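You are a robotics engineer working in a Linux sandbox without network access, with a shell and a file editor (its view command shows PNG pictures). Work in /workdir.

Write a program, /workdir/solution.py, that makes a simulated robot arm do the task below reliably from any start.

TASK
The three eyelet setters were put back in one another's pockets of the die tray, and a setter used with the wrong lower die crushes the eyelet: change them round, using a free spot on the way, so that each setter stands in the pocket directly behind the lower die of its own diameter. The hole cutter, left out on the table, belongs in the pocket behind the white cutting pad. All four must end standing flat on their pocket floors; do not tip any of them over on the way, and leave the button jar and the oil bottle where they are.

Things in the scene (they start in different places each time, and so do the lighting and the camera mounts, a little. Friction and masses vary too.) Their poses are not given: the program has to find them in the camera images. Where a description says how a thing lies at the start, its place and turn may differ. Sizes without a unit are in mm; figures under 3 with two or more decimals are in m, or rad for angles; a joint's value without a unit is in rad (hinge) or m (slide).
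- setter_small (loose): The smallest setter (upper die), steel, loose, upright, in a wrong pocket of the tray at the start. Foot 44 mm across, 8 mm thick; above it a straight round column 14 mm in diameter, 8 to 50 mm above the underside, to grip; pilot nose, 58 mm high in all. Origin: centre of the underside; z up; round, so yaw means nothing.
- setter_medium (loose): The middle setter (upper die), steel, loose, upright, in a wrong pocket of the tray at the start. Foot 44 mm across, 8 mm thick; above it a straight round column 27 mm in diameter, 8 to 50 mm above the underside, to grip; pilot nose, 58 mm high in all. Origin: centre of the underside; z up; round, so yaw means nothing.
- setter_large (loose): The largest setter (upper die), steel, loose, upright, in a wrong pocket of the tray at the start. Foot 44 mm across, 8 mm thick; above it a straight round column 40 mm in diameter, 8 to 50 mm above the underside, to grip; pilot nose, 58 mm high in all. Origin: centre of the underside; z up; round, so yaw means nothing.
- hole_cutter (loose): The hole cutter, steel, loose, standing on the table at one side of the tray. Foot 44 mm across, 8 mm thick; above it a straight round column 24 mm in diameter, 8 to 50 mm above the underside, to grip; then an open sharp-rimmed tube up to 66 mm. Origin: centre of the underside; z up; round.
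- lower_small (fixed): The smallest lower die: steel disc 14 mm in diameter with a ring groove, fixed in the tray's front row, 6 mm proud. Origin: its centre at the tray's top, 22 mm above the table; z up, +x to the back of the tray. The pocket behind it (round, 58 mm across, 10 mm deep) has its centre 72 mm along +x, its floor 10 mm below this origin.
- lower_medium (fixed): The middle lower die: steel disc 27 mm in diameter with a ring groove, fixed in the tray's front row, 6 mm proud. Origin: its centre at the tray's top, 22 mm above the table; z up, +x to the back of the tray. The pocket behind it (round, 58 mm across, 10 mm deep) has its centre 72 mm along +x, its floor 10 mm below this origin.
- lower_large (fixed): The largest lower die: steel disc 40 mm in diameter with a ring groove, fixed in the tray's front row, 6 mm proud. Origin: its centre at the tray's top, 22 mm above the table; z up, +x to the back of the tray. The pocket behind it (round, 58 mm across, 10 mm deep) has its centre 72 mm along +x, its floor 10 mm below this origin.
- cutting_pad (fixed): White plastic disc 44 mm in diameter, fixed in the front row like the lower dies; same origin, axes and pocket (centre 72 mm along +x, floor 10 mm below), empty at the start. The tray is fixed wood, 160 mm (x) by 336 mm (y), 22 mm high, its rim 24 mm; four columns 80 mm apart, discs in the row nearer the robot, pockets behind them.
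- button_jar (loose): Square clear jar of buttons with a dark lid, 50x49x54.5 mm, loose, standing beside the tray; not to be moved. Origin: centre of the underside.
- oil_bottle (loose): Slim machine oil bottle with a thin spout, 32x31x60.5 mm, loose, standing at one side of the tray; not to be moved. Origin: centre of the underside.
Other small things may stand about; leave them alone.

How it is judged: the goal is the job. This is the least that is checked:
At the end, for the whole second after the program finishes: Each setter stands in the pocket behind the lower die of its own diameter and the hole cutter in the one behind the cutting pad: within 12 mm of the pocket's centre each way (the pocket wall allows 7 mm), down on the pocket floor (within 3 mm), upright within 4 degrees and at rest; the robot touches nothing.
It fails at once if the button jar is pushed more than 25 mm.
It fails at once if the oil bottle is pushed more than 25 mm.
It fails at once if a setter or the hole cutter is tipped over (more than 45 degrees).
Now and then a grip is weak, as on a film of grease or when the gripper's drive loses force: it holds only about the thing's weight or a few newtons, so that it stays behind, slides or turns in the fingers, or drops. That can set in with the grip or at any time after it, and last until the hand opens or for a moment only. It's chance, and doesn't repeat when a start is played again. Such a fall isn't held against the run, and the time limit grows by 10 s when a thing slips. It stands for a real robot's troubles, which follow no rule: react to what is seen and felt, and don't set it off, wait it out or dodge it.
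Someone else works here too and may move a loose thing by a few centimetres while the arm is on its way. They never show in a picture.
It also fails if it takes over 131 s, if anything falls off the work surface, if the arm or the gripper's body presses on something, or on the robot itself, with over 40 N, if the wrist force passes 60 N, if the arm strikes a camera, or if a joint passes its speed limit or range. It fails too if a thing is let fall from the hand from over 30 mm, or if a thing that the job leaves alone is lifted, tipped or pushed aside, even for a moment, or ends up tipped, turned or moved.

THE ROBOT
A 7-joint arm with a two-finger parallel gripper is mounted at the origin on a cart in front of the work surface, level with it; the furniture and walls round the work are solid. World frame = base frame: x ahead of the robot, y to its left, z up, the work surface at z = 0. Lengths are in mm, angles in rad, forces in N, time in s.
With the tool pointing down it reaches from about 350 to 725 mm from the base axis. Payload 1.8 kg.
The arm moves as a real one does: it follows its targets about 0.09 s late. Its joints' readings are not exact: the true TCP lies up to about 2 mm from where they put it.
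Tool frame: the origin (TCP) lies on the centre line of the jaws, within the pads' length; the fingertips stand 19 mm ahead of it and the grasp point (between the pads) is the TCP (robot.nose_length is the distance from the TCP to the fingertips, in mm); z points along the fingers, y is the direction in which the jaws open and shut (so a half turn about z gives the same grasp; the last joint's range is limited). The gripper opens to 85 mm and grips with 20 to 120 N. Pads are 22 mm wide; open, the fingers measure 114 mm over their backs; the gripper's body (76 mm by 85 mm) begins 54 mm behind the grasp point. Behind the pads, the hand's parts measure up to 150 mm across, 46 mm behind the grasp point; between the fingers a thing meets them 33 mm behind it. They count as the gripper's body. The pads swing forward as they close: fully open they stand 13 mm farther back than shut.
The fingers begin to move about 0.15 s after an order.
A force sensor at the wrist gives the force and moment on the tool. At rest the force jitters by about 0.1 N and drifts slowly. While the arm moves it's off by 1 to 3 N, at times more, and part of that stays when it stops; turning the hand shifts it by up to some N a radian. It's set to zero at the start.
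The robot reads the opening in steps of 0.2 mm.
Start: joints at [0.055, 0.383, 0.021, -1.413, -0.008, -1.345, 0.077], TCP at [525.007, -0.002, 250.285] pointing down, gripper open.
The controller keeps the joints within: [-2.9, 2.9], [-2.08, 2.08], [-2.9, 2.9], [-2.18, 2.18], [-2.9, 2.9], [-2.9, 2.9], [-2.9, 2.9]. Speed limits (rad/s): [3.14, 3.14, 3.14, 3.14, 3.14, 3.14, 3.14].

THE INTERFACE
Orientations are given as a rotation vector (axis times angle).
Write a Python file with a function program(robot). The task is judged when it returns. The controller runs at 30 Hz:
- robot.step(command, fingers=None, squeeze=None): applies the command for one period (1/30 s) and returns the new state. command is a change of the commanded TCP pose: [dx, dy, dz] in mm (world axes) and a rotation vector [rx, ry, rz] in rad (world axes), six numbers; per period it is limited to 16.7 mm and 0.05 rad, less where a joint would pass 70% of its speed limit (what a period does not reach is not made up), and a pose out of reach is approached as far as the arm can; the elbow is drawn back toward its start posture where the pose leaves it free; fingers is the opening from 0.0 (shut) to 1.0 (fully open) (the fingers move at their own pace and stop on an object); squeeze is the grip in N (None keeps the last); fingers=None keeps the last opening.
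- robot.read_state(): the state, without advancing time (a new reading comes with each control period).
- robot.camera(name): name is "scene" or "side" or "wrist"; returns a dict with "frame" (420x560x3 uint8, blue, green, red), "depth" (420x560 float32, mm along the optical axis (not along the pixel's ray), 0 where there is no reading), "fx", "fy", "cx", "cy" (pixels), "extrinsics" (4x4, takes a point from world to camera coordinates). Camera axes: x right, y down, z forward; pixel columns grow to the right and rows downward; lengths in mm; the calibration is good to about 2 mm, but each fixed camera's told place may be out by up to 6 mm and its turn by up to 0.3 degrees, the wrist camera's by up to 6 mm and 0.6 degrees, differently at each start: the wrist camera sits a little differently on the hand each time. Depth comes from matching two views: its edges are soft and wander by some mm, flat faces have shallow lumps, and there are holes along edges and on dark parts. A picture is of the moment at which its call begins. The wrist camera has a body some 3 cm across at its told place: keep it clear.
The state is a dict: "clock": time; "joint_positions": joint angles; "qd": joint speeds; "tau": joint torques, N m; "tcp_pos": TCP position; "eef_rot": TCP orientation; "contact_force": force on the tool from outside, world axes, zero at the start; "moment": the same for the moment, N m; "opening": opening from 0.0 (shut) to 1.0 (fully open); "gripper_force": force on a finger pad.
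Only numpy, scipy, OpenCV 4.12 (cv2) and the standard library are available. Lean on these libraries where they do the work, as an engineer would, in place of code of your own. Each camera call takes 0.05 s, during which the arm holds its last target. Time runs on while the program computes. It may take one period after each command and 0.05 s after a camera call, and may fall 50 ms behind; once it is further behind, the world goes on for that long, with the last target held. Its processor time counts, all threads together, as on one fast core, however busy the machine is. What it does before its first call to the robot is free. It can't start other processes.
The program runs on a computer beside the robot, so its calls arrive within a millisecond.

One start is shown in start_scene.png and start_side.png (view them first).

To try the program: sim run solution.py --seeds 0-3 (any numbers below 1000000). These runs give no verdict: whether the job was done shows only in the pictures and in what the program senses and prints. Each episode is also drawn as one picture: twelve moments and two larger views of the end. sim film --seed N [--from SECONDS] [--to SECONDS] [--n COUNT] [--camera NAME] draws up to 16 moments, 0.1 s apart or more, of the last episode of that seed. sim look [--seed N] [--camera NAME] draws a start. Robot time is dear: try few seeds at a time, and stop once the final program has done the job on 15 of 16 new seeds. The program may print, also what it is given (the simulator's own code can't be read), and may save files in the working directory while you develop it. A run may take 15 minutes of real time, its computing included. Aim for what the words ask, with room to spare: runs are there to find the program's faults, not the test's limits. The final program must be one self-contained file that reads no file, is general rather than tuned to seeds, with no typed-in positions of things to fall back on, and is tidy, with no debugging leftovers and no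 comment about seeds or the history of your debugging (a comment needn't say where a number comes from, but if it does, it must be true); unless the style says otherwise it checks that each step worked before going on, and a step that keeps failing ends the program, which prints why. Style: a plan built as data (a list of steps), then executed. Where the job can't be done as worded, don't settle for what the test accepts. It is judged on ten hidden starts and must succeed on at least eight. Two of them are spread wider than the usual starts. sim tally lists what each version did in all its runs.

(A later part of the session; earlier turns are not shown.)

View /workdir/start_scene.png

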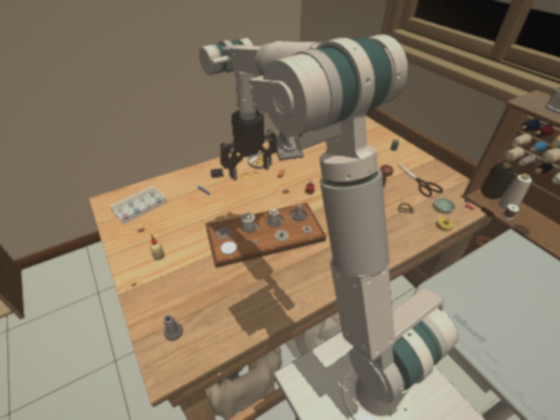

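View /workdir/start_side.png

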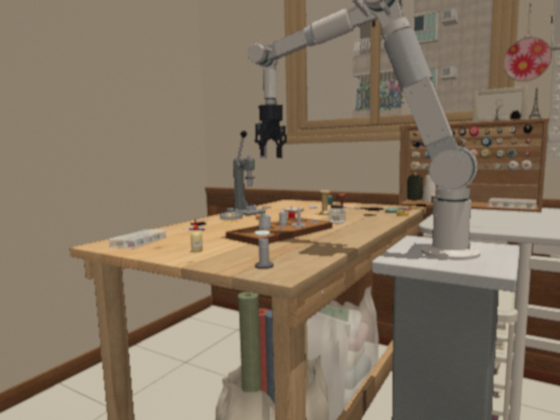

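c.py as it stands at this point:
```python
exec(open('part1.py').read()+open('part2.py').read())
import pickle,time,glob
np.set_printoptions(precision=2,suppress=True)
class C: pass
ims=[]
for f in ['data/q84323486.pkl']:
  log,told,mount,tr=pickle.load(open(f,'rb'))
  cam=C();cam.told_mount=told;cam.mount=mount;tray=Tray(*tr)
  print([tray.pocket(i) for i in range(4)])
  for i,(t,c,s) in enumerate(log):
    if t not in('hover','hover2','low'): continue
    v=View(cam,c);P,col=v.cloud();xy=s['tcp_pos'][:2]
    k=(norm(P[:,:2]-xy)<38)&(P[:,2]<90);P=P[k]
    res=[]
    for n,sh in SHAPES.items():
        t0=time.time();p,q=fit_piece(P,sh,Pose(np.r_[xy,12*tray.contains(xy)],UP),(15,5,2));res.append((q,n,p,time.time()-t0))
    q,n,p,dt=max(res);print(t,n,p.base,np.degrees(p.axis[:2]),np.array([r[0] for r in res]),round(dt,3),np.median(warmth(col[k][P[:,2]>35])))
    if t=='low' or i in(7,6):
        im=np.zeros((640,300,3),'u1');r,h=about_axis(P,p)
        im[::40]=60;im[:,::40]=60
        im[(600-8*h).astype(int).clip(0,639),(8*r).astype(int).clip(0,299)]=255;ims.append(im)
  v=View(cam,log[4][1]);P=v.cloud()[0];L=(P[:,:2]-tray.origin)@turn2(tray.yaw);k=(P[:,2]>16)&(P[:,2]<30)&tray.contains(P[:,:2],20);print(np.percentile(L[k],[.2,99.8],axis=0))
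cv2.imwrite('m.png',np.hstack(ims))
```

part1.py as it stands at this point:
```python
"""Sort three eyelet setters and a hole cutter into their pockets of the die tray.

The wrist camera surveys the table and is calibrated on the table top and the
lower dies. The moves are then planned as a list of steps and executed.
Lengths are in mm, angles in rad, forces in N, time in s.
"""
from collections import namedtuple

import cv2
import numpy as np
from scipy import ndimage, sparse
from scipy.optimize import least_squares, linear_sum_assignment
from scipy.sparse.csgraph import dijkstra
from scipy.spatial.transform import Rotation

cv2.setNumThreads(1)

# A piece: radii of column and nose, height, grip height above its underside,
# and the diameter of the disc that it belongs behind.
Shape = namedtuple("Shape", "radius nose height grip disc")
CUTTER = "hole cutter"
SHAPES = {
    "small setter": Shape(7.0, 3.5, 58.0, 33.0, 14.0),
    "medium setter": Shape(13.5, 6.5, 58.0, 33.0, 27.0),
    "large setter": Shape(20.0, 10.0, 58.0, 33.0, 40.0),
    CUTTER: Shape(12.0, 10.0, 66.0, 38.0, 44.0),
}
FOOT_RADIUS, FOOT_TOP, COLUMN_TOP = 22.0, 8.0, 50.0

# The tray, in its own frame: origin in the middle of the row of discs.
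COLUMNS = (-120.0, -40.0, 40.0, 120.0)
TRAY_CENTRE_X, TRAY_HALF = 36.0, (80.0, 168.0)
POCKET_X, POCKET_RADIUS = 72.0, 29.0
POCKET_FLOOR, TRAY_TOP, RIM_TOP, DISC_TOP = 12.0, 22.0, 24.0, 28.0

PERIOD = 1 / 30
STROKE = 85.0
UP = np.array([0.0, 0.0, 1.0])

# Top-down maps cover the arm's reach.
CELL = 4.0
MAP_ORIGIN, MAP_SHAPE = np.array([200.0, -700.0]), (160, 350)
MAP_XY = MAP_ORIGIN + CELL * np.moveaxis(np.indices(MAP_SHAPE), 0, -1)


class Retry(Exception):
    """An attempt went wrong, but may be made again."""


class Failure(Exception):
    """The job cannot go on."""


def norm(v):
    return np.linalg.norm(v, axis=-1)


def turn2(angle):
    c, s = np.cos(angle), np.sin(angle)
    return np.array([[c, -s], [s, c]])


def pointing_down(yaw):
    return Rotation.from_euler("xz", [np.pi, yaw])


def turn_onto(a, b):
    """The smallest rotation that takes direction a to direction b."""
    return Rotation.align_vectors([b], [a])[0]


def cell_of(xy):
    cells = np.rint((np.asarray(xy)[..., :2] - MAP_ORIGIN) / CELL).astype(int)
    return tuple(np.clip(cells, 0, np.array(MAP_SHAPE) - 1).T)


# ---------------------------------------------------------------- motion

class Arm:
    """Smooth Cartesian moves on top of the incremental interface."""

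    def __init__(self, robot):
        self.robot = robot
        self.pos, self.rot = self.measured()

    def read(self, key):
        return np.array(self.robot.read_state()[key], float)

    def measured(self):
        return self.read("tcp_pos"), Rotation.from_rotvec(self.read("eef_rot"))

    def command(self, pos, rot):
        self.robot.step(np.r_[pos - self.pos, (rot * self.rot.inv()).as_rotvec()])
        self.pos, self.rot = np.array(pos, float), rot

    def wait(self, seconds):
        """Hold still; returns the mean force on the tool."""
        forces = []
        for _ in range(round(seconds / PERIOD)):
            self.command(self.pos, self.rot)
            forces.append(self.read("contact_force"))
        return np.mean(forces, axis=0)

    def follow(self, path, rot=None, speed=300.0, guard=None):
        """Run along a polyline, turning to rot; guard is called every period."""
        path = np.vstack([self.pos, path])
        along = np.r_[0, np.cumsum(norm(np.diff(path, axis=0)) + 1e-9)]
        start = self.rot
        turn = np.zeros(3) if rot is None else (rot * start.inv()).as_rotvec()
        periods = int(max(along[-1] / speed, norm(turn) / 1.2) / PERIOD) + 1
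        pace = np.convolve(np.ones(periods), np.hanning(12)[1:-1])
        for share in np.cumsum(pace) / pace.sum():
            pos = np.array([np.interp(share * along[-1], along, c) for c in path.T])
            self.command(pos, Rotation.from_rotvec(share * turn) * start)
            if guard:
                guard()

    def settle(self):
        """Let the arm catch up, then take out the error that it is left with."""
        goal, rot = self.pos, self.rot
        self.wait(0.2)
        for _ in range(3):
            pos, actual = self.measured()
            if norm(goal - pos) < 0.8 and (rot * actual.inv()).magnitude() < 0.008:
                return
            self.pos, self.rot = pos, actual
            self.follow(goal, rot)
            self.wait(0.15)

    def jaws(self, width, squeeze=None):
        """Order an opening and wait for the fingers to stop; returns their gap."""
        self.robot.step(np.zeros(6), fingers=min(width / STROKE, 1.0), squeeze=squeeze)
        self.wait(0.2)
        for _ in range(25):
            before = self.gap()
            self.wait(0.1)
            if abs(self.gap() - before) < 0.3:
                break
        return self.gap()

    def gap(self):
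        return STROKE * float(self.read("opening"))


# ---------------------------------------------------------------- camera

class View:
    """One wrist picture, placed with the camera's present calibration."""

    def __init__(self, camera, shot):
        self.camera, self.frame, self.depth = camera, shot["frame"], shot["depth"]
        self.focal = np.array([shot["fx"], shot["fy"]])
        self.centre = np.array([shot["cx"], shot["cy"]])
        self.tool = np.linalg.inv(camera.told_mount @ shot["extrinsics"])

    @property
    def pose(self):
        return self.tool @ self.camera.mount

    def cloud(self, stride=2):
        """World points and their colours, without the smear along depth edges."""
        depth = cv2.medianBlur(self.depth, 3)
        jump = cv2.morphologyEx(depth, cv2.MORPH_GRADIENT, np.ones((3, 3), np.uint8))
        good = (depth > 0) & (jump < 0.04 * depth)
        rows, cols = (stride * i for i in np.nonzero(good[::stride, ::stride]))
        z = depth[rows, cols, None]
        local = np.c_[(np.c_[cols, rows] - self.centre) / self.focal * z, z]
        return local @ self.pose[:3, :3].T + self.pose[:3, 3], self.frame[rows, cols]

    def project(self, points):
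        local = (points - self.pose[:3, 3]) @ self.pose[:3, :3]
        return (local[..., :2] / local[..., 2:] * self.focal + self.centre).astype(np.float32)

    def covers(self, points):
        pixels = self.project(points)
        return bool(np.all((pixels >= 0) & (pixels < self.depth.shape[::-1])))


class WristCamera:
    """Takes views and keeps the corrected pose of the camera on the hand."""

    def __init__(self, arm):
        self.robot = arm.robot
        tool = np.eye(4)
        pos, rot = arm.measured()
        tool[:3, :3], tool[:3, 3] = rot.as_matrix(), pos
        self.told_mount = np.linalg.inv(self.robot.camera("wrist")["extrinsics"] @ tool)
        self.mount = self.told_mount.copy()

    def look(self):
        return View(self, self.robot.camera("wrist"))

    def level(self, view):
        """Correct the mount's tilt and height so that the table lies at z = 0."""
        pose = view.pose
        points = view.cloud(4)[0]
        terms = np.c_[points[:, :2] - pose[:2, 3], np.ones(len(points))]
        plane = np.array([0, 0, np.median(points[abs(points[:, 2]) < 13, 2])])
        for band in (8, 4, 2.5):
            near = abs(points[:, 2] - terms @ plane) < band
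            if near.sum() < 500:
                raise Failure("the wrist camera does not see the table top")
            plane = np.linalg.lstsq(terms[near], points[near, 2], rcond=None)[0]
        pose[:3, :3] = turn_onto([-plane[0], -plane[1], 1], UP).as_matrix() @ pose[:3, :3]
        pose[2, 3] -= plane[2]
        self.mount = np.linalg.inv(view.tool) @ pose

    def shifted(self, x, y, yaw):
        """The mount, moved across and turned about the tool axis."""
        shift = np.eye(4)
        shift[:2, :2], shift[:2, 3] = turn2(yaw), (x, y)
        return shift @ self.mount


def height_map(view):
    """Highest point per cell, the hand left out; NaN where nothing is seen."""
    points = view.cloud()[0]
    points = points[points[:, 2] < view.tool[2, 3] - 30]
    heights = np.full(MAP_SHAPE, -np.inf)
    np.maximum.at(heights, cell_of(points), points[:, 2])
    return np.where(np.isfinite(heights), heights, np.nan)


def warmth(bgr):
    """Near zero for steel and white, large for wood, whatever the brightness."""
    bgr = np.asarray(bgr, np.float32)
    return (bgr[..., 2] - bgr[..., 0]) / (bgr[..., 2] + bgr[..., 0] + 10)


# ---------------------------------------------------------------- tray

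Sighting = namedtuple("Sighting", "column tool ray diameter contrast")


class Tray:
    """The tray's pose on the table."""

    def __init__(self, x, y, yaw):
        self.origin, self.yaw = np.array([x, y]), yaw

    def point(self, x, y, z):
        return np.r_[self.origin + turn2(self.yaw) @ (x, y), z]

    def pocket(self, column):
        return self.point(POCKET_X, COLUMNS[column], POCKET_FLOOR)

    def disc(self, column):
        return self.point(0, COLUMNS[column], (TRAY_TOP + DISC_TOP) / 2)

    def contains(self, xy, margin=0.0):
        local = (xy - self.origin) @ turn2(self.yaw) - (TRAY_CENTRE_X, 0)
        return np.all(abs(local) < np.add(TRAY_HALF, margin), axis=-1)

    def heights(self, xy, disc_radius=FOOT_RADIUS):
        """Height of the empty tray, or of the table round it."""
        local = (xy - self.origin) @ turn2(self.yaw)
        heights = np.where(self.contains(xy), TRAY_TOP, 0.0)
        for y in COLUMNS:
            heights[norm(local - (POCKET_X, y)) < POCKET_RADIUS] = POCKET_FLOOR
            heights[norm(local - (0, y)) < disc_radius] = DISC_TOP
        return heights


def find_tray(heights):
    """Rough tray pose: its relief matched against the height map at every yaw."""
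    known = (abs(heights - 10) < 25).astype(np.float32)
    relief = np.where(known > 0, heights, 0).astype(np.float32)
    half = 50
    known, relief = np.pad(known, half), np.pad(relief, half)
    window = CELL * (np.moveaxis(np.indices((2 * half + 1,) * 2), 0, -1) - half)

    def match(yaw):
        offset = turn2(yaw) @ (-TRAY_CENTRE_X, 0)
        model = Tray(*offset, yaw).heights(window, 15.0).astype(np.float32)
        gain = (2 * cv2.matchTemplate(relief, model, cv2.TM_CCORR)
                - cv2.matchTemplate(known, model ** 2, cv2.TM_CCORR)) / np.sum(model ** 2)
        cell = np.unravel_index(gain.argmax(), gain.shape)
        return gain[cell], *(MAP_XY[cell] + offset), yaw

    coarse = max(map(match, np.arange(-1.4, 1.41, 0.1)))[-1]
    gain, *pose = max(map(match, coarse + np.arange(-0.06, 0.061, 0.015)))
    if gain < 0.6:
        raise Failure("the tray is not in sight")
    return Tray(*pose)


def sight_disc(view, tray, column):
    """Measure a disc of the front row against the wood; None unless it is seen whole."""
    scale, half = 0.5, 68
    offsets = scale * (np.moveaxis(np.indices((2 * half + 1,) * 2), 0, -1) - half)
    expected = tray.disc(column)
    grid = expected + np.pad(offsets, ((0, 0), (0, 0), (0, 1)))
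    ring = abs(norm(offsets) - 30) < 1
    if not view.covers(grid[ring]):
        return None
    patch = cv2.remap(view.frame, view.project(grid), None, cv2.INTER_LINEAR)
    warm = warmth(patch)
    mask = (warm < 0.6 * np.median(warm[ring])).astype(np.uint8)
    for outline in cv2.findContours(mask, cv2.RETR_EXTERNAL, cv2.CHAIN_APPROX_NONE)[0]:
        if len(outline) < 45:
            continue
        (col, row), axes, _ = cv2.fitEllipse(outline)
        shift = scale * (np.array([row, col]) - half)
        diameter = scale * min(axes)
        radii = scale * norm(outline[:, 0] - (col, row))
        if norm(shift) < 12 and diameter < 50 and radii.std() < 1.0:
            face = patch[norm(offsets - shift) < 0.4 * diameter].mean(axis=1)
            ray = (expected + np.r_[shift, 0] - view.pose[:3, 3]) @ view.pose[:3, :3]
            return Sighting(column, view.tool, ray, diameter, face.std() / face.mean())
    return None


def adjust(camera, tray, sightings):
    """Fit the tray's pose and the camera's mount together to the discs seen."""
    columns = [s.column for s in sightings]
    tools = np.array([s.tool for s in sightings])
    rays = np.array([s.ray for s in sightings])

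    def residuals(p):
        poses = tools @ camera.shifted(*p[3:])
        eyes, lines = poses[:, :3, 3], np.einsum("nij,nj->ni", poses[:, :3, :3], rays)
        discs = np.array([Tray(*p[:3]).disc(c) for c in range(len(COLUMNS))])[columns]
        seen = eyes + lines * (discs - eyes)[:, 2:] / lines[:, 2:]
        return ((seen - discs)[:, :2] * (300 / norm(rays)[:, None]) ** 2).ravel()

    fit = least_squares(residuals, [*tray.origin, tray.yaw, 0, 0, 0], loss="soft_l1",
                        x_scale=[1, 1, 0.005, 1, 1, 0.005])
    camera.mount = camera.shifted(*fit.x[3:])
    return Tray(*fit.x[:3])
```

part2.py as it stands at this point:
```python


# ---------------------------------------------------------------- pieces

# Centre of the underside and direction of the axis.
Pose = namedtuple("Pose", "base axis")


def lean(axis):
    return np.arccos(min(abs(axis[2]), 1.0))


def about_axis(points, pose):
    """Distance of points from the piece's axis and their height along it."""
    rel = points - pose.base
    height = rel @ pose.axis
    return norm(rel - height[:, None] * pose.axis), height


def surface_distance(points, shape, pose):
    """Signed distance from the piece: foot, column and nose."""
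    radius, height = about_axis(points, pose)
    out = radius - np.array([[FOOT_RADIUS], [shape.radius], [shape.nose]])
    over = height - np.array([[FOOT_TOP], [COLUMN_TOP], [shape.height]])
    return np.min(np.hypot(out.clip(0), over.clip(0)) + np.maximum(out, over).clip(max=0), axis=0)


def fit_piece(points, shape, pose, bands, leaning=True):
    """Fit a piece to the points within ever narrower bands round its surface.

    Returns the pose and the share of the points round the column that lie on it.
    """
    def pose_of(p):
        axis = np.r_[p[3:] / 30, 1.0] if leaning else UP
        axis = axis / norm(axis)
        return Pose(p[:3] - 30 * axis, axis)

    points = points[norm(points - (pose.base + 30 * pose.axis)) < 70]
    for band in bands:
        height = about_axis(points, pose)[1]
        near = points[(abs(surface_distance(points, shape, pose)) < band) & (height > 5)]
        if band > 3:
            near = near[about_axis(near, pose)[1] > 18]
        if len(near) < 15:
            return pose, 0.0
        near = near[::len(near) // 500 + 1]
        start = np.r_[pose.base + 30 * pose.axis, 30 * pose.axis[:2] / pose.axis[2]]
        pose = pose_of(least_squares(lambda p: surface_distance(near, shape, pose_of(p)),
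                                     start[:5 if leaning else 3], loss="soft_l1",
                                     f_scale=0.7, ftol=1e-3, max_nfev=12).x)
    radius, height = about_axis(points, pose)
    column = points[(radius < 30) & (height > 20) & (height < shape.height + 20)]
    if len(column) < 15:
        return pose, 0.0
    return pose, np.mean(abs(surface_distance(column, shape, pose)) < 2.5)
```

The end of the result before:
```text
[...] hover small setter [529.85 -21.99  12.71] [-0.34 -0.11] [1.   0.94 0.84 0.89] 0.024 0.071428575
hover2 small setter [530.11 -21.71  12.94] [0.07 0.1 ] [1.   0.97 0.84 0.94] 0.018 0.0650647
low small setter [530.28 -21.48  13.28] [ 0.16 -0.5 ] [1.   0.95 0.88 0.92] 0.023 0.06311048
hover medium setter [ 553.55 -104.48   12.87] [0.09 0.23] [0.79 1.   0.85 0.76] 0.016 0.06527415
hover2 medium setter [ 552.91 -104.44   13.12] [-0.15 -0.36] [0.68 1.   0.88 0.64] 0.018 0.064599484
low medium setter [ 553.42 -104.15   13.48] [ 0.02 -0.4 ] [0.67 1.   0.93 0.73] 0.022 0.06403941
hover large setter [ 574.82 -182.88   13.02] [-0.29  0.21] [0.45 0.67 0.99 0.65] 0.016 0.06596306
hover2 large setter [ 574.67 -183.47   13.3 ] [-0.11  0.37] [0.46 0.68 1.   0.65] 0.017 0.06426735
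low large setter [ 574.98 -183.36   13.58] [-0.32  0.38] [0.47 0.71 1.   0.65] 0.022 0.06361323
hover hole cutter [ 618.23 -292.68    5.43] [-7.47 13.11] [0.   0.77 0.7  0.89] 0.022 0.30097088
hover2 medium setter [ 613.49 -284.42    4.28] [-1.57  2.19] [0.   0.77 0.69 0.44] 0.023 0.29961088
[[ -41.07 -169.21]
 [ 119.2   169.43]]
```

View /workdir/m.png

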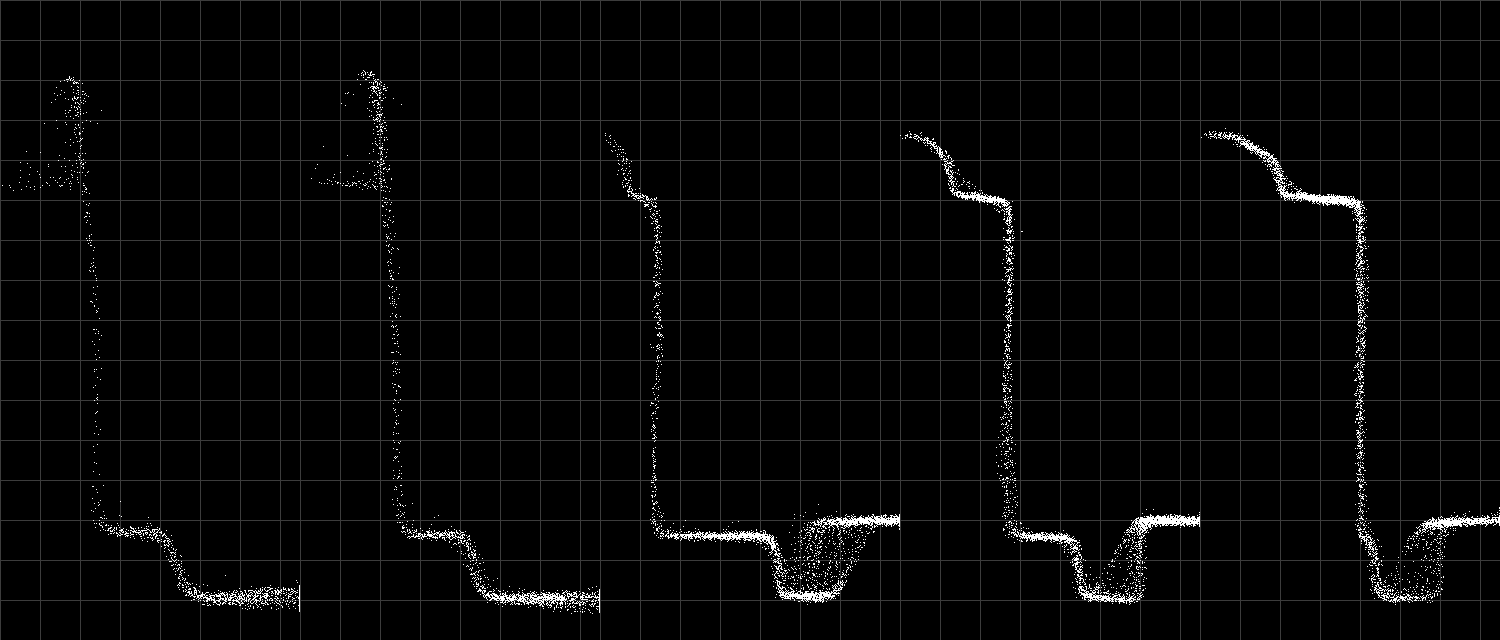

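```bash
cd /workdir; python3 - <<'E'
s=open('part1.py').read()
def rep(a,b):
    global s
    assert a in s,a
    s=s.replace(a,b)
a=s.index("# A piece: radii");b=s.index("FOOT_RADIUS, FOOT_TOP")
s=s[:a]+'''# A piece: radius of the column, outer and inner radius of the nose, height,
# grip height above the underside, and diameter of the disc it belongs behind.
Shape = namedtuple("Shape", "radius nose bore height grip disc")
CUTTER = "hole cutter"
SHAPES = {
    "small setter": Shape(7.0, 3.2, 0.0, 58.0, 33.0, 14.0),
    "medium setter": Shape(13.5, 6.0, 0.0, 58.0, 32.0, 27.0),
    "large setter": Shape(20.0, 9.0, 0.0, 58.0, 31.0, 40.0),
    CUTTER: Shape(12.0, 10.0, 8.5, 66.0, 38.0, 44.0),
}
'''+s[b:]
rep("TRAY_HALF = 36.0","TRAY_HALF = 39.0")
rep('''UP = np.array([0.0, 0.0, 1.0])
''','''UP = np.array([0.0, 0.0, 1.0])
SURVEY_Z, OVERVIEW_Z, TRAVEL_Z = 330.0, 250.0, 140.0
MAX_WRIST_TURN = 2.6   # of the hand against the direction in which the arm reaches
SQUEEZE = 60.0
CLEARANCE = 7.0        # under a carried piece: should it slip, it has little way to fall
TOUCH_FORCE, BUMP_FORCE = 5.0, 12.0
MIN_QUALITY = 0.7
ATTEMPTS = 5
''')
rep('''class Failure(Exception):''','''class Slip(Retry):
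    """The piece has moved in the fingers."""


class Bump(Retry):
    """The wrist has felt a contact."""


class Failure(Exception):''')
rep('''    def jaws(self''','''    def feeler(self, limit):
        """A guard that stops the arm when the force on the tool changes by limit."""
        rest = self.wait(0.1)

        def guard():
            if norm(self.read("contact_force") - rest) > limit:
                self.command(self.measured()[0], self.rot)
                raise Bump("the hand bumped into something")
        return guard

    def travel(self, pos, yaw):
        """Rise clear of the things on the table, then go to pos, pointing down."""
        if self.pos[2] < TRAVEL_Z - 5:
            self.follow(np.r_[self.pos[:2], TRAVEL_Z], speed=200)
        self.follow(pos, pointing_down(yaw))
        self.wait(0.25)

    def jaws(self''')
rep('''        self.tool = np.linalg.inv(camera''','''        self.gap = camera.arm.gap()
        self.tool = np.linalg.inv(camera''')
rep('without the smear along depth edges','without the fingers and smeared depth edges')
rep('''        return local @ self.pose[:3, :3].T + self.pose[:3, 3], self.frame[rows, cols]
''','''        x, y, z = (local @ self.camera.mount[:3, :3].T + self.camera.mount[:3, 3]).T
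        keep = (abs(x) > 30) | (abs(y) < self.gap / 2 - 2) | (z > 23)
        points = local[keep] @ self.pose[:3, :3].T + self.pose[:3, 3]
        return points, self.frame[rows[keep], cols[keep]]
''')
rep('''        return bool(np.all((pixels >= 0) & (pixels < self.depth.shape[::-1])))
''','''        return np.all((pixels >= 0) & (pixels < self.depth.shape[::-1]), axis=-1)

    def solid_share(self, points):
        """Share of the points that are in the picture and that it does not see past."""
        inside = points[self.covers(points)]
        cols, rows = self.project(inside).astype(int).T
        depths = (inside - self.pose[:3, 3]) @ self.pose[:3, 2]
        return np.sum(self.depth[rows, cols] < depths + 3) / len(points)
''')
rep("view.covers(grid[ring]):","view.covers(grid[ring]).all():")
rep("        self.robot = arm.robot\n","        self.arm, self.robot = arm, arm.robot\n")
rep('''    def contains(self''','''    def column_under(self, base, within):
        """The pocket whose centre lies within the given distance of base, or None."""
        return next((c for c in range(len(COLUMNS))
                     if norm((base - self.pocket(c))[:2]) < within), None)

    def seat_of(self, pose):
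        """The pocket on whose floor a piece stands upright, or None."""
        if abs(pose.base[2] - POCKET_FLOOR) < 4 and lean(pose.axis) < 0.065:
            return self.column_under(pose.base, 11)
        return None

    def contains(self''')
s+=open('part2.py').read()
rep('''    over = height -''','''    if shape.bore:
        out[2] = np.maximum(out[2], shape.bore - radius)
    over = height -''')
s=s[:s.index("def fit_piece")]
open('solution.py','w').write(s)
E
cat >> solution.py <<'E'
def fit_piece(points, shape, pose, bands):
    """Fit a piece to the points within ever narrower bands round its surface."""
    pivot = 30.0

    def pose_of(p):
        axis = np.r_[p[3:], pivot] / norm(np.r_[p[3:], pivot])
        return Pose(p[:3] - pivot * axis, axis)

    for band in bands:
        lowest = 5 if band < 3 else 18   # a wide band at the foot would take in the ground
        near = points[(abs(surface_distance(points, shape, pose)) < band)
                      & (about_axis(points, pose)[1] > lowest)]
        if len(near) < 15:
            break
        near = near[::len(near) // 500 + 1]
        start = np.r_[pose.base + pivot * pose.axis, pivot * pose.axis[:2] / pose.axis[2]]
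        pose = pose_of(least_squares(lambda p: surface_distance(near, shape, pose_of(p)), start,
                                     loss="soft_l1", f_scale=0.7, ftol=1e-3, max_nfev=12).x)
    return pose


def fit_quality(view, points, shape, pose):
    """0 to 1: the points round the column lie on it, and its body is not empty space."""
    radius, height = about_axis(points, pose)
    column = points[(radius < 28) & (height > 20) & (height < shape.height + 12)]
    if len(column) < 15:
        return 0.0
    angles = np.arange(0, 2 * np.pi, np.pi / 8)
    circle = np.c_[np.cos(angles), np.sin(angles), 0 * angles]
    rings = [(FOOT_RADIUS - 4, FOOT_TOP - 1), (shape.radius - 3, 35), (shape.radius - 3, 47)]
    body = turn_onto(UP, pose.axis).apply(np.vstack([r * circle + h * UP for r, h in rings]))
    on_surface = np.mean(abs(surface_distance(column, shape, pose)) < 2.5)
    return on_surface * view.solid_share(pose.base + body)


def track_piece(view, shape, guess, points=None):
    """Pose and fit quality of a piece that is thought to be near guess."""
    points = view.cloud()[0] if points is None else points
    points = points[norm(points - (guess.base + 30 * guess.axis)) < 65]
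    pose = fit_piece(points, shape, guess, (12, 5, 2))
    return pose, fit_quality(view, points, shape, pose)


def find_pieces(view, tray):
    """The steel things standing in a view, as {name: (pose, quality)}."""
    points, colours = view.cloud()
    floor = np.where(tray.contains(points[:, :2], 10), POCKET_FLOOR, 0.0)
    tall = (points[:, 2] > floor + 32) & (points[:, 2] < 105)
    tops, warm = points[tall], warmth(colours[tall])
    occupied = np.zeros(MAP_SHAPE, bool)
    occupied[cell_of(tops)] = True
    labels = ndimage.label(occupied, np.ones((3, 3)))[0][cell_of(tops)]
    found = {}
    for label in np.flatnonzero(np.bincount(labels) >= 15):
        blob = tops[labels == label]
        if np.median(warm[labels == label]) > 0.2:
            continue
        centre = np.percentile(blob[:, :2], (3, 97), axis=0).mean(axis=0)
        top = np.percentile(blob[:, 2], 99)
        fits = {name: track_piece(view, shape, Pose(np.r_[centre, top - shape.height], UP), points)
                for name, shape in SHAPES.items()}
        fits = {name: (pose, quality) for name, (pose, quality) in fits.items()
                if -5 < pose.base[2] < DISC_TOP + 5 and lean(pose.axis) < 0.6}
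        name = max(fits, key=lambda n: fits[n][1], default=None)
        if name and fits[name][1] > found.get(name, (None, MIN_QUALITY))[1]:
            found[name] = fits[name]
    return found


# ---------------------------------------------------------------- free space

def grown(heights, radius):
    size = 2 * round(radius / CELL) + 1
    return cv2.dilate(heights, cv2.getStructuringElement(cv2.MORPH_ELLIPSE, (size, size)))


def wrist_turn(pos, yaw):
    return abs(np.arctan2(pos[1], pos[0]) - yaw)


def hand_clearance(heights, tcp, yaw, gap):
    """Sideways distance from the open hand to the nearest thing high enough to meet it."""
    local = abs((MAP_XY - tcp[:2]) @ turn2(yaw))
    tiers = [(-19, (13, gap / 2 + 15)), (10, (20, gap / 2 + 35)), (42, (40, 75))]
    return min(norm((local[heights > tcp[2] + z] - half).clip(0)).min(initial=np.inf)
               for z, half in tiers)


def cheapest_path(cost, start, goal):
    """Smoothed path of least cost over the map between two points."""
    index = np.arange(cost.size).reshape(cost.shape)
    pairs = [(index[1:], index[:-1], 1), (index[:, 1:], index[:, :-1], 1),
             (index[1:, 1:], index[:-1, :-1], 2 ** 0.5), (index[1:, :-1], index[:-1, 1:], 2 ** 0.5)]
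    a, b = (np.concatenate([pair[i].ravel() for pair in pairs]) for i in (0, 1))
    length = np.concatenate([np.full(pair[0].size, pair[2]) for pair in pairs])
    graph = sparse.csr_matrix((length * (cost.flat[a] + cost.flat[b]), (a, b)), (cost.size,) * 2)
    onward = dijkstra(graph, False, index[cell_of(goal)], return_predecessors=True)[1]
    nodes = [index[cell_of(start)]]
    while onward[nodes[-1]] >= 0:
        nodes.append(onward[nodes[-1]])
    path = ndimage.gaussian_filter1d(MAP_XY.reshape(-1, 2)[nodes], 2, axis=0, mode="nearest")
    return np.vstack([start[:2], path[1:-1], goal[:2]])


def carry_path(tray, pieces, clutter, shape, start, goal):
    """Path for a piece's underside: low, and round things rather than over them."""
    reach = max(FOOT_RADIUS, shape.radius + 17) + 7
    ground = np.where(tray.contains(MAP_XY), DISC_TOP, 0.0)
    things = np.nan_to_num(clutter).clip(0)
    needed = np.max([grown(ground, FOOT_RADIUS + 8), grown(pieces, reach),
                     grown(things, reach + 8), grown(things, 85) - shape.grip - 15], axis=0)
    cost = 1 + ((grown(needed, CELL) - ground) / 12) ** 2 + grown(things, 100) / 25
    cost += 20 * ((clutter < -20) | (norm(MAP_XY) < 350) | (norm(MAP_XY) > 725))
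    path = cheapest_path(ndimage.gaussian_filter(cost, 1), start, goal)
    ramps = needed[cell_of(path)] - 1.5 * norm(path[:, None] - path)
    return np.c_[path, ramps.max(axis=1) + CLEARANCE]


# ---------------------------------------------------------------- skills

class Job:
    """What the robot knows of the scene, and the skills that the plan's steps name."""

    def __init__(self, robot):
        self.arm = Arm(robot)
        self.camera = WristCamera(self.arm)
        self.views = []                             # the wide views, kept for calibrating
        self.heights = np.full(MAP_SHAPE, np.nan)   # sensed heights, the pieces left out
        self.tray = None
        self.work_yaw = 0.0                         # jaws across the row of pockets
        self.poses = {}                             # piece -> where it was last seen
        self.homes = {}                             # piece -> the column it belongs in
        self.held = None                            # the piece in the hand
        self.grip = None                            # its pose in the tool frame

    # Looking

    def look_from(self, pos, yaw):
        self.arm.travel(pos, yaw)
        return self.camera.look()

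    def look_along(self, bearing, reach):
        return self.look_from(np.r_[turn2(bearing) @ (reach, 0), SURVEY_Z], bearing)

    def observe(self, views):
        """Bring the pieces' poses and the height map up to date; returns the pieces seen."""
        best = {}
        for view in views:
            seen = height_map(view)
            self.heights = np.where(np.isnan(seen), self.heights, seen)
            for name, (pose, quality) in find_pieces(view, self.tray).items():
                if quality > best.get(name, 0):
                    best[name], self.poses[name] = quality, pose
        for pose in self.poses.values():
            self.heights[norm(MAP_XY - (pose.base + 20 * pose.axis)[:2]) < FOOT_RADIUS + 12] = 0
        self.heights[self.tray.contains(MAP_XY, 12) | (abs(self.heights) < 5)] = 0
        return set(best)

    def piece_heights(self, but):
        heights = np.zeros(MAP_SHAPE)
        for name, pose in self.poses.items():
            if name != but:
                shape = SHAPES[name]
                heights[norm(MAP_XY - pose.base[:2]) < shape.radius + 1] = pose.base[2] + shape.height
        return heights

    def survey(self):
        """Look over the table and find the tray."""
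        self.camera.level(self.camera.look())
        self.views = [self.look_along(bearing, 590) for bearing in (0.55, 0.0, -0.55)]
        self.tray = find_tray(np.fmin.reduce([height_map(view) for view in self.views]))

    def read_tray(self):
        """View the discs with the hand turned two ways: this gives the camera's true mount,
        the tray's exact pose and the column that each piece belongs in."""
        ends = self.tray.pocket(0), self.tray.pocket(-1)
        side = min((np.pi / 2, -np.pi / 2),
                   key=lambda s: max(wrist_turn(end, self.tray.yaw + s) for end in ends))
        above = self.tray.point(20, 0, OVERVIEW_Z)
        close = [self.look_from(above, self.tray.yaw + turn) for turn in (0, side)]
        self.camera.level(close[-1])
        per_view = [[s for c in range(len(COLUMNS)) if (s := sight_disc(view, self.tray, c))]
                    for view in self.views + close]
        sightings = sum(per_view, [])
        per_column = [[s for s in sightings if s.column == c] for c in range(len(COLUMNS))]
        if not all(per_column + per_view[-2:]):
            raise Retry("the lower dies and the pad are not all in sight")
        self.tray = adjust(self.camera, self.tray, sightings)
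        self.work_yaw = self.tray.yaw + side
        self.views += close

        diameters = np.array([np.median([s.diameter for s in seen]) for seen in per_column])
        contrasts = np.array([np.median([s.contrast for s in seen]) for seen in per_column])
        misfit = np.array([abs(diameters - shape.disc) for shape in SHAPES.values()])
        plain = np.outer([name == CUTTER for name in SHAPES], 10 * contrasts)
        rows, columns = linear_sum_assignment(misfit + plain)
        if misfit[rows, columns].max() > 4:
            raise Retry(f"the discs measure {diameters.round(1)} mm, which fits no order")
        self.homes = dict(zip(SHAPES, columns.tolist()))

    def find_all(self):
        """Find the four pieces, looking further afield while one is missing."""
        self.observe(self.views)
        for bearing, reach in ((1.0, 540), (0.4, 470), (-0.4, 470), (-1.0, 540), (-0.3, 630), (0.3, 630)):
            if len(self.poses) < len(SHAPES):
                self.observe([self.look_along(bearing, reach)])
        if missing := [name for name in SHAPES if name not in self.poses]:
            raise Failure(f"cannot find the {', '.join(missing)}")

    def inspect(self):
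        """Look at all four pieces afresh."""
        seen = self.observe([self.look_from(self.tray.point(POCKET_X, 0, OVERVIEW_Z), self.work_yaw)])
        for name in SHAPES:
            if name not in seen or self.tray.seat_of(self.poses[name]) != self.homes[name]:
                self.locate(name)

    def locate(self, name):
        """Go over the place where a piece was last seen and find it again."""
        x, y, _ = self.poses[name].base
        yaw = self.grasp_for(name)[0]
        for z in (TRAVEL_Z, OVERVIEW_Z):
            if name in self.observe([self.look_from((x, y, z), yaw)]):
                return
        raise Retry(f"the {name} is not standing where it was")

    # Gripping

    def grasp_for(self, name):
        """Yaw, opening and clearance of the grasp that keeps the hand clear of other things."""
        shape, pose = SHAPES[name], self.poses[name]
        tcp = pose.base + shape.grip * pose.axis
        heights = np.fmax(self.heights, self.piece_heights(but=name))
        grasps = []
        for turn in np.arange(-6, 7) * np.pi / 12:
            yaw = self.work_yaw + turn
            if wrist_turn(tcp, yaw) < MAX_WRIST_TURN:
                for play in (20, 8):
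                    gap = 2 * (shape.radius + play)
                    clearance = hand_clearance(heights, tcp, yaw, gap)
                    grasps.append((min(clearance, 20) - 4 * abs(turn) + play / 4, yaw, gap, clearance))
        return max(grasps)[1:]

    def recheck(self, name):
        """Measure a standing piece again from close by; returns how far off it was."""
        before = self.poses[name]
        pose, quality = track_piece(self.camera.look(), SHAPES[name], before)
        if quality < MIN_QUALITY:
            raise Retry(f"the {name} has moved")
        self.poses[name] = pose
        return norm(pose.base - before.base)

    def watched(self, check, limit):
        """A guard that feels for contact all the time and runs check every few periods."""
        feel, periods = self.arm.feeler(limit), count(1)

        def guard():
            feel()
            if next(periods) % 4 == 0:
                check()
        return guard

    def pick(self, name):
        """Come down along the piece's axis, keeping it in sight, and close on its column."""
        arm, shape = self.arm, SHAPES[name]
        yaw, gap, clearance = self.grasp_for(name)
        if clearance < 2:
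            raise Retry(f"there is no room for the fingers round the {name}")

        def still_there():
            if self.recheck(name) > 5:
                raise Retry(f"the {name} has moved")

        def go(height, **how):
            base, axis = self.poses[name]
            axis = axis if lean(axis) > 0.06 else UP
            arm.follow(base + height * axis, turn_onto(UP, axis) * pointing_down(yaw), **how)

        arm.jaws(gap)
        go(shape.height + 35, speed=150)
        arm.settle()
        still_there()
        go(shape.grip, speed=80, guard=self.watched(still_there, BUMP_FORCE))
        arm.settle()
        still_there()
        gap = arm.jaws(0, SQUEEZE)
        pos, rot = arm.measured()
        base, axis = self.poses[name]
        self.held, self.grip = name, Pose(rot.inv().apply(base - pos), rot.inv().apply(axis))
        if abs(gap - 2 * shape.radius) > 5:
            raise Retry(f"the fingers closed to {gap:.0f} mm, not on the {name}'s column")
        self.measure_grip()

    def measure_grip(self):
        """See how the piece sits in the fingers."""
        view = self.camera.look()
        rot, pos = view.tool[:3, :3], view.tool[:3, 3]
        guess = Pose(rot @ self.grip.base + pos, rot @ self.grip.axis)
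        for fall in (0, 15, 30):
            pose, quality = track_piece(view, SHAPES[self.held], Pose(guess.base - fall * UP, guess.axis))
            if quality > MIN_QUALITY:
                self.poses[self.held] = pose
                self.grip = Pose((pose.base - pos) @ rot, pose.axis @ rot)
                return
        raise Retry(f"the {self.held} is no longer in the hand")

    def slip_guard(self):
        """A guard for moves with a piece in the hand."""
        first = self.grip

        def check():
            self.measure_grip()
            if norm(self.grip.base - first.base) > 3 or norm(self.grip.axis - first.axis) > 0.08:
                raise Slip(f"the {self.held} slipped in the fingers")
        return self.watched(check, BUMP_FORCE)

    def move_held(self, path, speed, guard, yaw=None):
        """Lead the held piece's underside along a path, turning the piece upright."""
        rot = self.arm.rot if yaw is None else pointing_down(yaw)
        axis = rot.apply(self.grip.axis)
        if lean(axis) > 0.035:
            rot = turn_onto(axis, UP) * rot
        self.arm.follow(path - rot.apply(self.grip.base), rot, speed, guard)

    def carry(self, column):
        """Lift the held piece and bring it over a pocket."""
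        name, pocket = self.held, self.tray.pocket(column)
        for second_try in (False, True):
            path = carry_path(self.tray, self.piece_heights(but=name), self.heights,
                              SHAPES[name], self.poses[name].base, pocket)
            try:
                guard = self.slip_guard()
                self.move_held(path[0], 70, guard)
                self.move_held(path, 130, guard, self.work_yaw)
                self.arm.settle()
                self.measure_grip()
                return
            except Slip:
                self.arm.wait(0.15)
                self.measure_grip()
                # Over level ground a fresh grip is best; over dies and edges, going on is.
                base = self.poses[name].base
                level = (self.tray.column_under(base, 8) is not None
                         or not self.tray.contains(base[:2], FOOT_RADIUS + 3))
                if level or second_try or self.grip.base[2] > COLUMN_TOP:
                    raise

    def lower_onto(self, spot):
        """Lower the held piece until it is felt to touch, at most 2 mm past spot."""
        try:
            self.arm.follow(spot - 2 * UP - self.arm.rot.apply(self.grip.base), speed=22,
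                            guard=self.arm.feeler(TOUCH_FORCE))
        except Bump:
            pass
        self.arm.wait(0.15)

    def place(self, column):
        """Stand the held piece on a pocket's floor, and let go once it is seen to be down."""
        name, pocket = self.held, self.tray.pocket(column)
        for _ in range(3):
            self.move_held(np.r_[pocket[:2], TRAY_TOP + 5], 60, None)
            self.lower_onto(pocket)
            self.measure_grip()
            if self.poses[name].base[2] < POCKET_FLOOR + 5:
                self.let_go()
                return
        raise Retry(f"the {name} does not go down into the pocket")

    def let_go(self):
        """Open a little and draw the fingers off along their length."""
        arm, shape = self.arm, SHAPES[self.held]
        arm.jaws(2 * shape.radius + 12)
        self.held = self.grip = None
        arm.follow(arm.pos - 50 * arm.rot.apply(UP), speed=120)

    def recover(self):
        """After a failed attempt, put down whatever is still in the hand."""
        if self.held is None:
            return
        self.arm.wait(0.1)
        with suppress(Retry):
            self.measure_grip()
            base = self.poses[self.held].base
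            column = self.tray.column_under(base, 10)
            if column is None:
                under = MAP_XY[norm(MAP_XY - base[:2]) < FOOT_RADIUS - 2]
                self.lower_onto(np.r_[base[:2], min(self.tray.heights(under, 7.0).max(), base[2])])
            else:
                self.lower_onto(self.tray.pocket(column))
        self.let_go()

    def transfer(self, name, column):
        """Move a piece into a pocket and see that it stands there."""
        self.locate(name)
        if self.tray.seat_of(self.poses[name]) == column:
            return
        for other, pose in self.poses.items():
            if other != name and self.tray.column_under(pose.base, 2 * FOOT_RADIUS) == column:
                raise Replan(f"the {other} is in the way at pocket {column}")
        self.pick(name)
        self.carry(column)
        self.place(column)
        self.recheck(name)
        if self.tray.seat_of(self.poses[name]) != column:
            raise Retry(f"the {name} does not stand flat in the pocket")


# ---------------------------------------------------------------- the plan

Step = namedtuple("Step", "skill args", defaults=[()])

PREPARATION = [Step("survey"), Step("read_tray"), Step("find_all")]


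def plan_moves(tray, poses, homes):
    """Steps that take each piece home; a ring of them is broken by way of an empty pocket."""
    blocks = {name: tray.column_under(pose.base, 2 * FOOT_RADIUS) for name, pose in poses.items()}
    astray = [name for name in SHAPES if tray.seat_of(poses[name]) != homes[name]]
    steps = []
    while astray:
        setters = [name for name in astray if name != CUTTER]
        # The cutter waits for the setters, unless it is in their way: its pocket is their free spot.
        due = setters if setters and blocks[CUTTER] is None else astray
        name = next((n for n in due if all(blocks[m] != homes[n] for m in blocks if m != n)), None)
        if name:
            column = homes[name]
            astray.remove(name)
        else:
            free = [c for c in range(len(COLUMNS)) if c not in blocks.values()]
            if not free:
                raise Failure("no pocket is free to change the pieces round")
            column = free[0]
            name = min((n for n in due if blocks[n] is not None), key=lambda n: (
                abs(blocks[n] - column) + abs(column - homes[n]) - abs(blocks[n] - homes[n])))
        blocks[name] = column
        steps.append(Step("transfer", (name, column)))
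    return steps


def execute(job, plan):
    """Run the steps in turn, each until it has worked or has failed too often."""
    for step in plan:
        print(f"{job.arm.read('clock'):5.1f} s  {step.skill}", *step.args)
        for attempt in range(1, ATTEMPTS + 1):
            try:
                getattr(job, step.skill)(*step.args)
                break
            except Retry as trouble:
                print(f"{job.arm.read('clock'):5.1f} s    attempt {attempt}: {trouble}")
                job.recover()
                if attempt == ATTEMPTS:
                    raise Failure(f"{step.skill} keeps failing: {trouble}") from trouble


def program(robot):
    job = Job(robot)
    try:
        execute(job, PREPARATION)
        rounds = count(1)
        while moves := plan_moves(job.tray, job.poses, job.homes):
            if next(rounds) > ATTEMPTS:
                raise Failure("the pieces do not stay in their pockets")
            try:
                execute(job, moves + [Step("inspect")])
            except Replan as change:
                print(f"Planning again: {change}")
        print("Done: all four pieces are seen standing in their own pockets.")
    except Failure as reason:
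        print(f"Stopped: {reason}")
E
python3 - <<'E'
s=open('/workdir/solution.py').read()
s=s.replace("from collections import namedtuple\n","from collections import namedtuple\nfrom contextlib import suppress\nfrom itertools import count\n")
s=s.replace('class Failure(Exception):','class Replan(Exception):\n    """The scene no longer fits the plan."""\n\n\nclass Failure(Exception):')
open('/workdir/solution.py','w').write(s)
E
cat > c.py <<'E'
import solution as S
from solution import *
import pickle,time,glob,types
np.set_printoptions(precision=2,suppress=True)
S.MIN_QUALITY=0.3
for f in glob.glob('data/q*.pkl'):
  log,told,mount,tr=pickle.load(open(f,'rb'))
  cam=types.SimpleNamespace(told_mount=told,mount=mount,arm=types.SimpleNamespace(gap=lambda:85));tray=Tray(*tr)
  for i,(t,c,s) in enumerate(log):
    t0=time.time();F=find_pieces(View(cam,c),tray)
    print(t,round(time.time()-t0,2),' '.join(f'{n[:5]}{p.base.round()} {np.degrees(lean(p.axis)):.0f}d q{q:.2f}' for n,(p,q) in F.items()))
E
python3 c.py
```

```text
start 0.31 small[530. -22.  12.] 1d q1.00 mediu[ 554. -106.   13.] 1d q0.98 large[ 575. -183.   13.] 1d q0.99
survey 0.18 hole [426. 371.  -2.] 3d q0.97 small[530. -24.  12.] 1d q0.96
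survey 0.27 small[528. -22.  10.] 2d q1.00 mediu[ 552. -106.   12.] 2d q0.97 large[ 574. -185.   12.] 1d q0.96
survey 0.25 small[529. -17.  11.] 4d q0.92 mediu[ 552. -103.   11.] 1d q0.99 large[ 574. -182.   12.] 0d q0.95
cal 0.3 small[530. -21.  12.] 1d q1.00 mediu[ 554. -104.   12.] 2d q0.99 large[ 575. -182.   13.] 1d q0.98
cal 0.29 small[530. -22.  12.] 1d q1.00 mediu[ 553. -105.   12.] 1d q0.99 large[ 575. -183.   12.] 1d q1.00
hover 0.11 hole [428. 371.   1.] 2d q0.97
hover2 0.12 hole [428. 371.   1.] 1d q0.98
hover 0.21 small[530. -22.  13.] 0d q1.00 mediu[ 554. -104.   13.] 0d q1.00
hover2 0.23 small[530. -22.  13.] 0d q1.00 mediu[ 554. -105.   13.] 0d q1.00
low 0.48 small[530. -22.  13.] 1d q1.00 mediu[ 554. -105.   13.] 1d q1.00
hover 0.3 small[529. -21.  13.] 0d q1.00 mediu[ 553. -104.   13.] 0d q1.00 large[ 575. -184.   13.] 0d q1.00
hover2 0.31 small[530. -21.  13.] 1d q1.00 mediu[ 553. -104.   13.] 0d q1.00 large[ 575. -184.   13.] 0d q1.00
low 0.45 mediu[ 553. -104.   14.] 1d q1.00 large[ 575. -183.   14.] 0d q1.00
hover 0.33 large[ 575. -183.   13.] 0d q1.00 mediu[ 553. -104.   13.] 0d q1.00
hover2 0.24 mediu[ 553. -104.   13.] 1d q1.00 large[ 575. -183.   13.] 1d q1.00
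low 0.35 large[ 575. -183.   14.] 0d q1.00
hover 0.22 hole [ 462. -330.    4.] 10d q0.50 large[ 574. -183.   13.] 0d q1.00
hover2 0.23 small[ 467. -323.   -4.] 10d q0.45 mediu[ 581. -189.   14.] 6d q0.59
start 0.29 mediu[ 576. -141.   11.] 1d q1.00 large[594. -67.  11.] 1d q0.99 small[617.  13.  12.] 1d q0.92
survey 0.2 large[493. 309.  16.] 1d q0.81 small[617.  12.  11.] 1d q0.99
survey 0.34 hole [511. 300.  14.] 28d q0.40 mediu[ 575. -140.   11.] 1d q0.99 large[596. -68.  12.] 3d q0.92 small[617.  10.  11.] 0d q1.00
survey 0.34 hole [ 545. -371.    2.] 2d q0.94 mediu[ 575. -142.   13.] 1d q0.93 large[593. -71.  13.] 3d q0.96 small[611.  11.   5.] 13d q0.31
cal 0.3 mediu[ 576. -141.   11.] 1d q0.99 large[594. -68.  12.] 0d q1.00 small[617.  11.  12.] 2d q1.00
cal 0.36 mediu[ 576. -141.   11.] 1d q1.00 large[595. -68.  11.] 1d q0.99 small[618.  10.  11.] 1d q1.00
hover 0.11 hole [ 546. -372.   -0.] 2d q0.98
hover2 0.11 hole [ 546. -372.   -0.] 2d q0.99
hover 0.24 mediu[ 577. -141.   11.] 0d q1.00 large[597. -69.  11.] 0d q1.00
hover2 0.22 mediu[ 577. -140.   11.] 1d q1.00 large[596. -68.  11.] 1d q1.00
low 0.48 mediu[ 577. -141.   10.] 0d q1.00 large[596. -68.  10.] 0d q1.00
hover 0.31 mediu[ 577. -141.   11.] 1d q1.00 large[596. -68.  11.] 0d q1.00 small[619.  10.  11.] 0d q1.00
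hover2 0.35 mediu[ 577. -141.   11.] 0d q1.00 large[596. -68.  11.] 0d q1.00 small[619.  11.  11.] 0d q1.00
low 0.57 large[596. -68.  10.] 0d q1.00 small[619.  11.  10.] 0d q1.00
hover 0.22 hole [ 545. -371.   -1.] 2d q0.98 small[ 584. -147.   12.] 8d q0.66
hover2 0.29 small[ 550. -366.    4.] 2d q0.55
```

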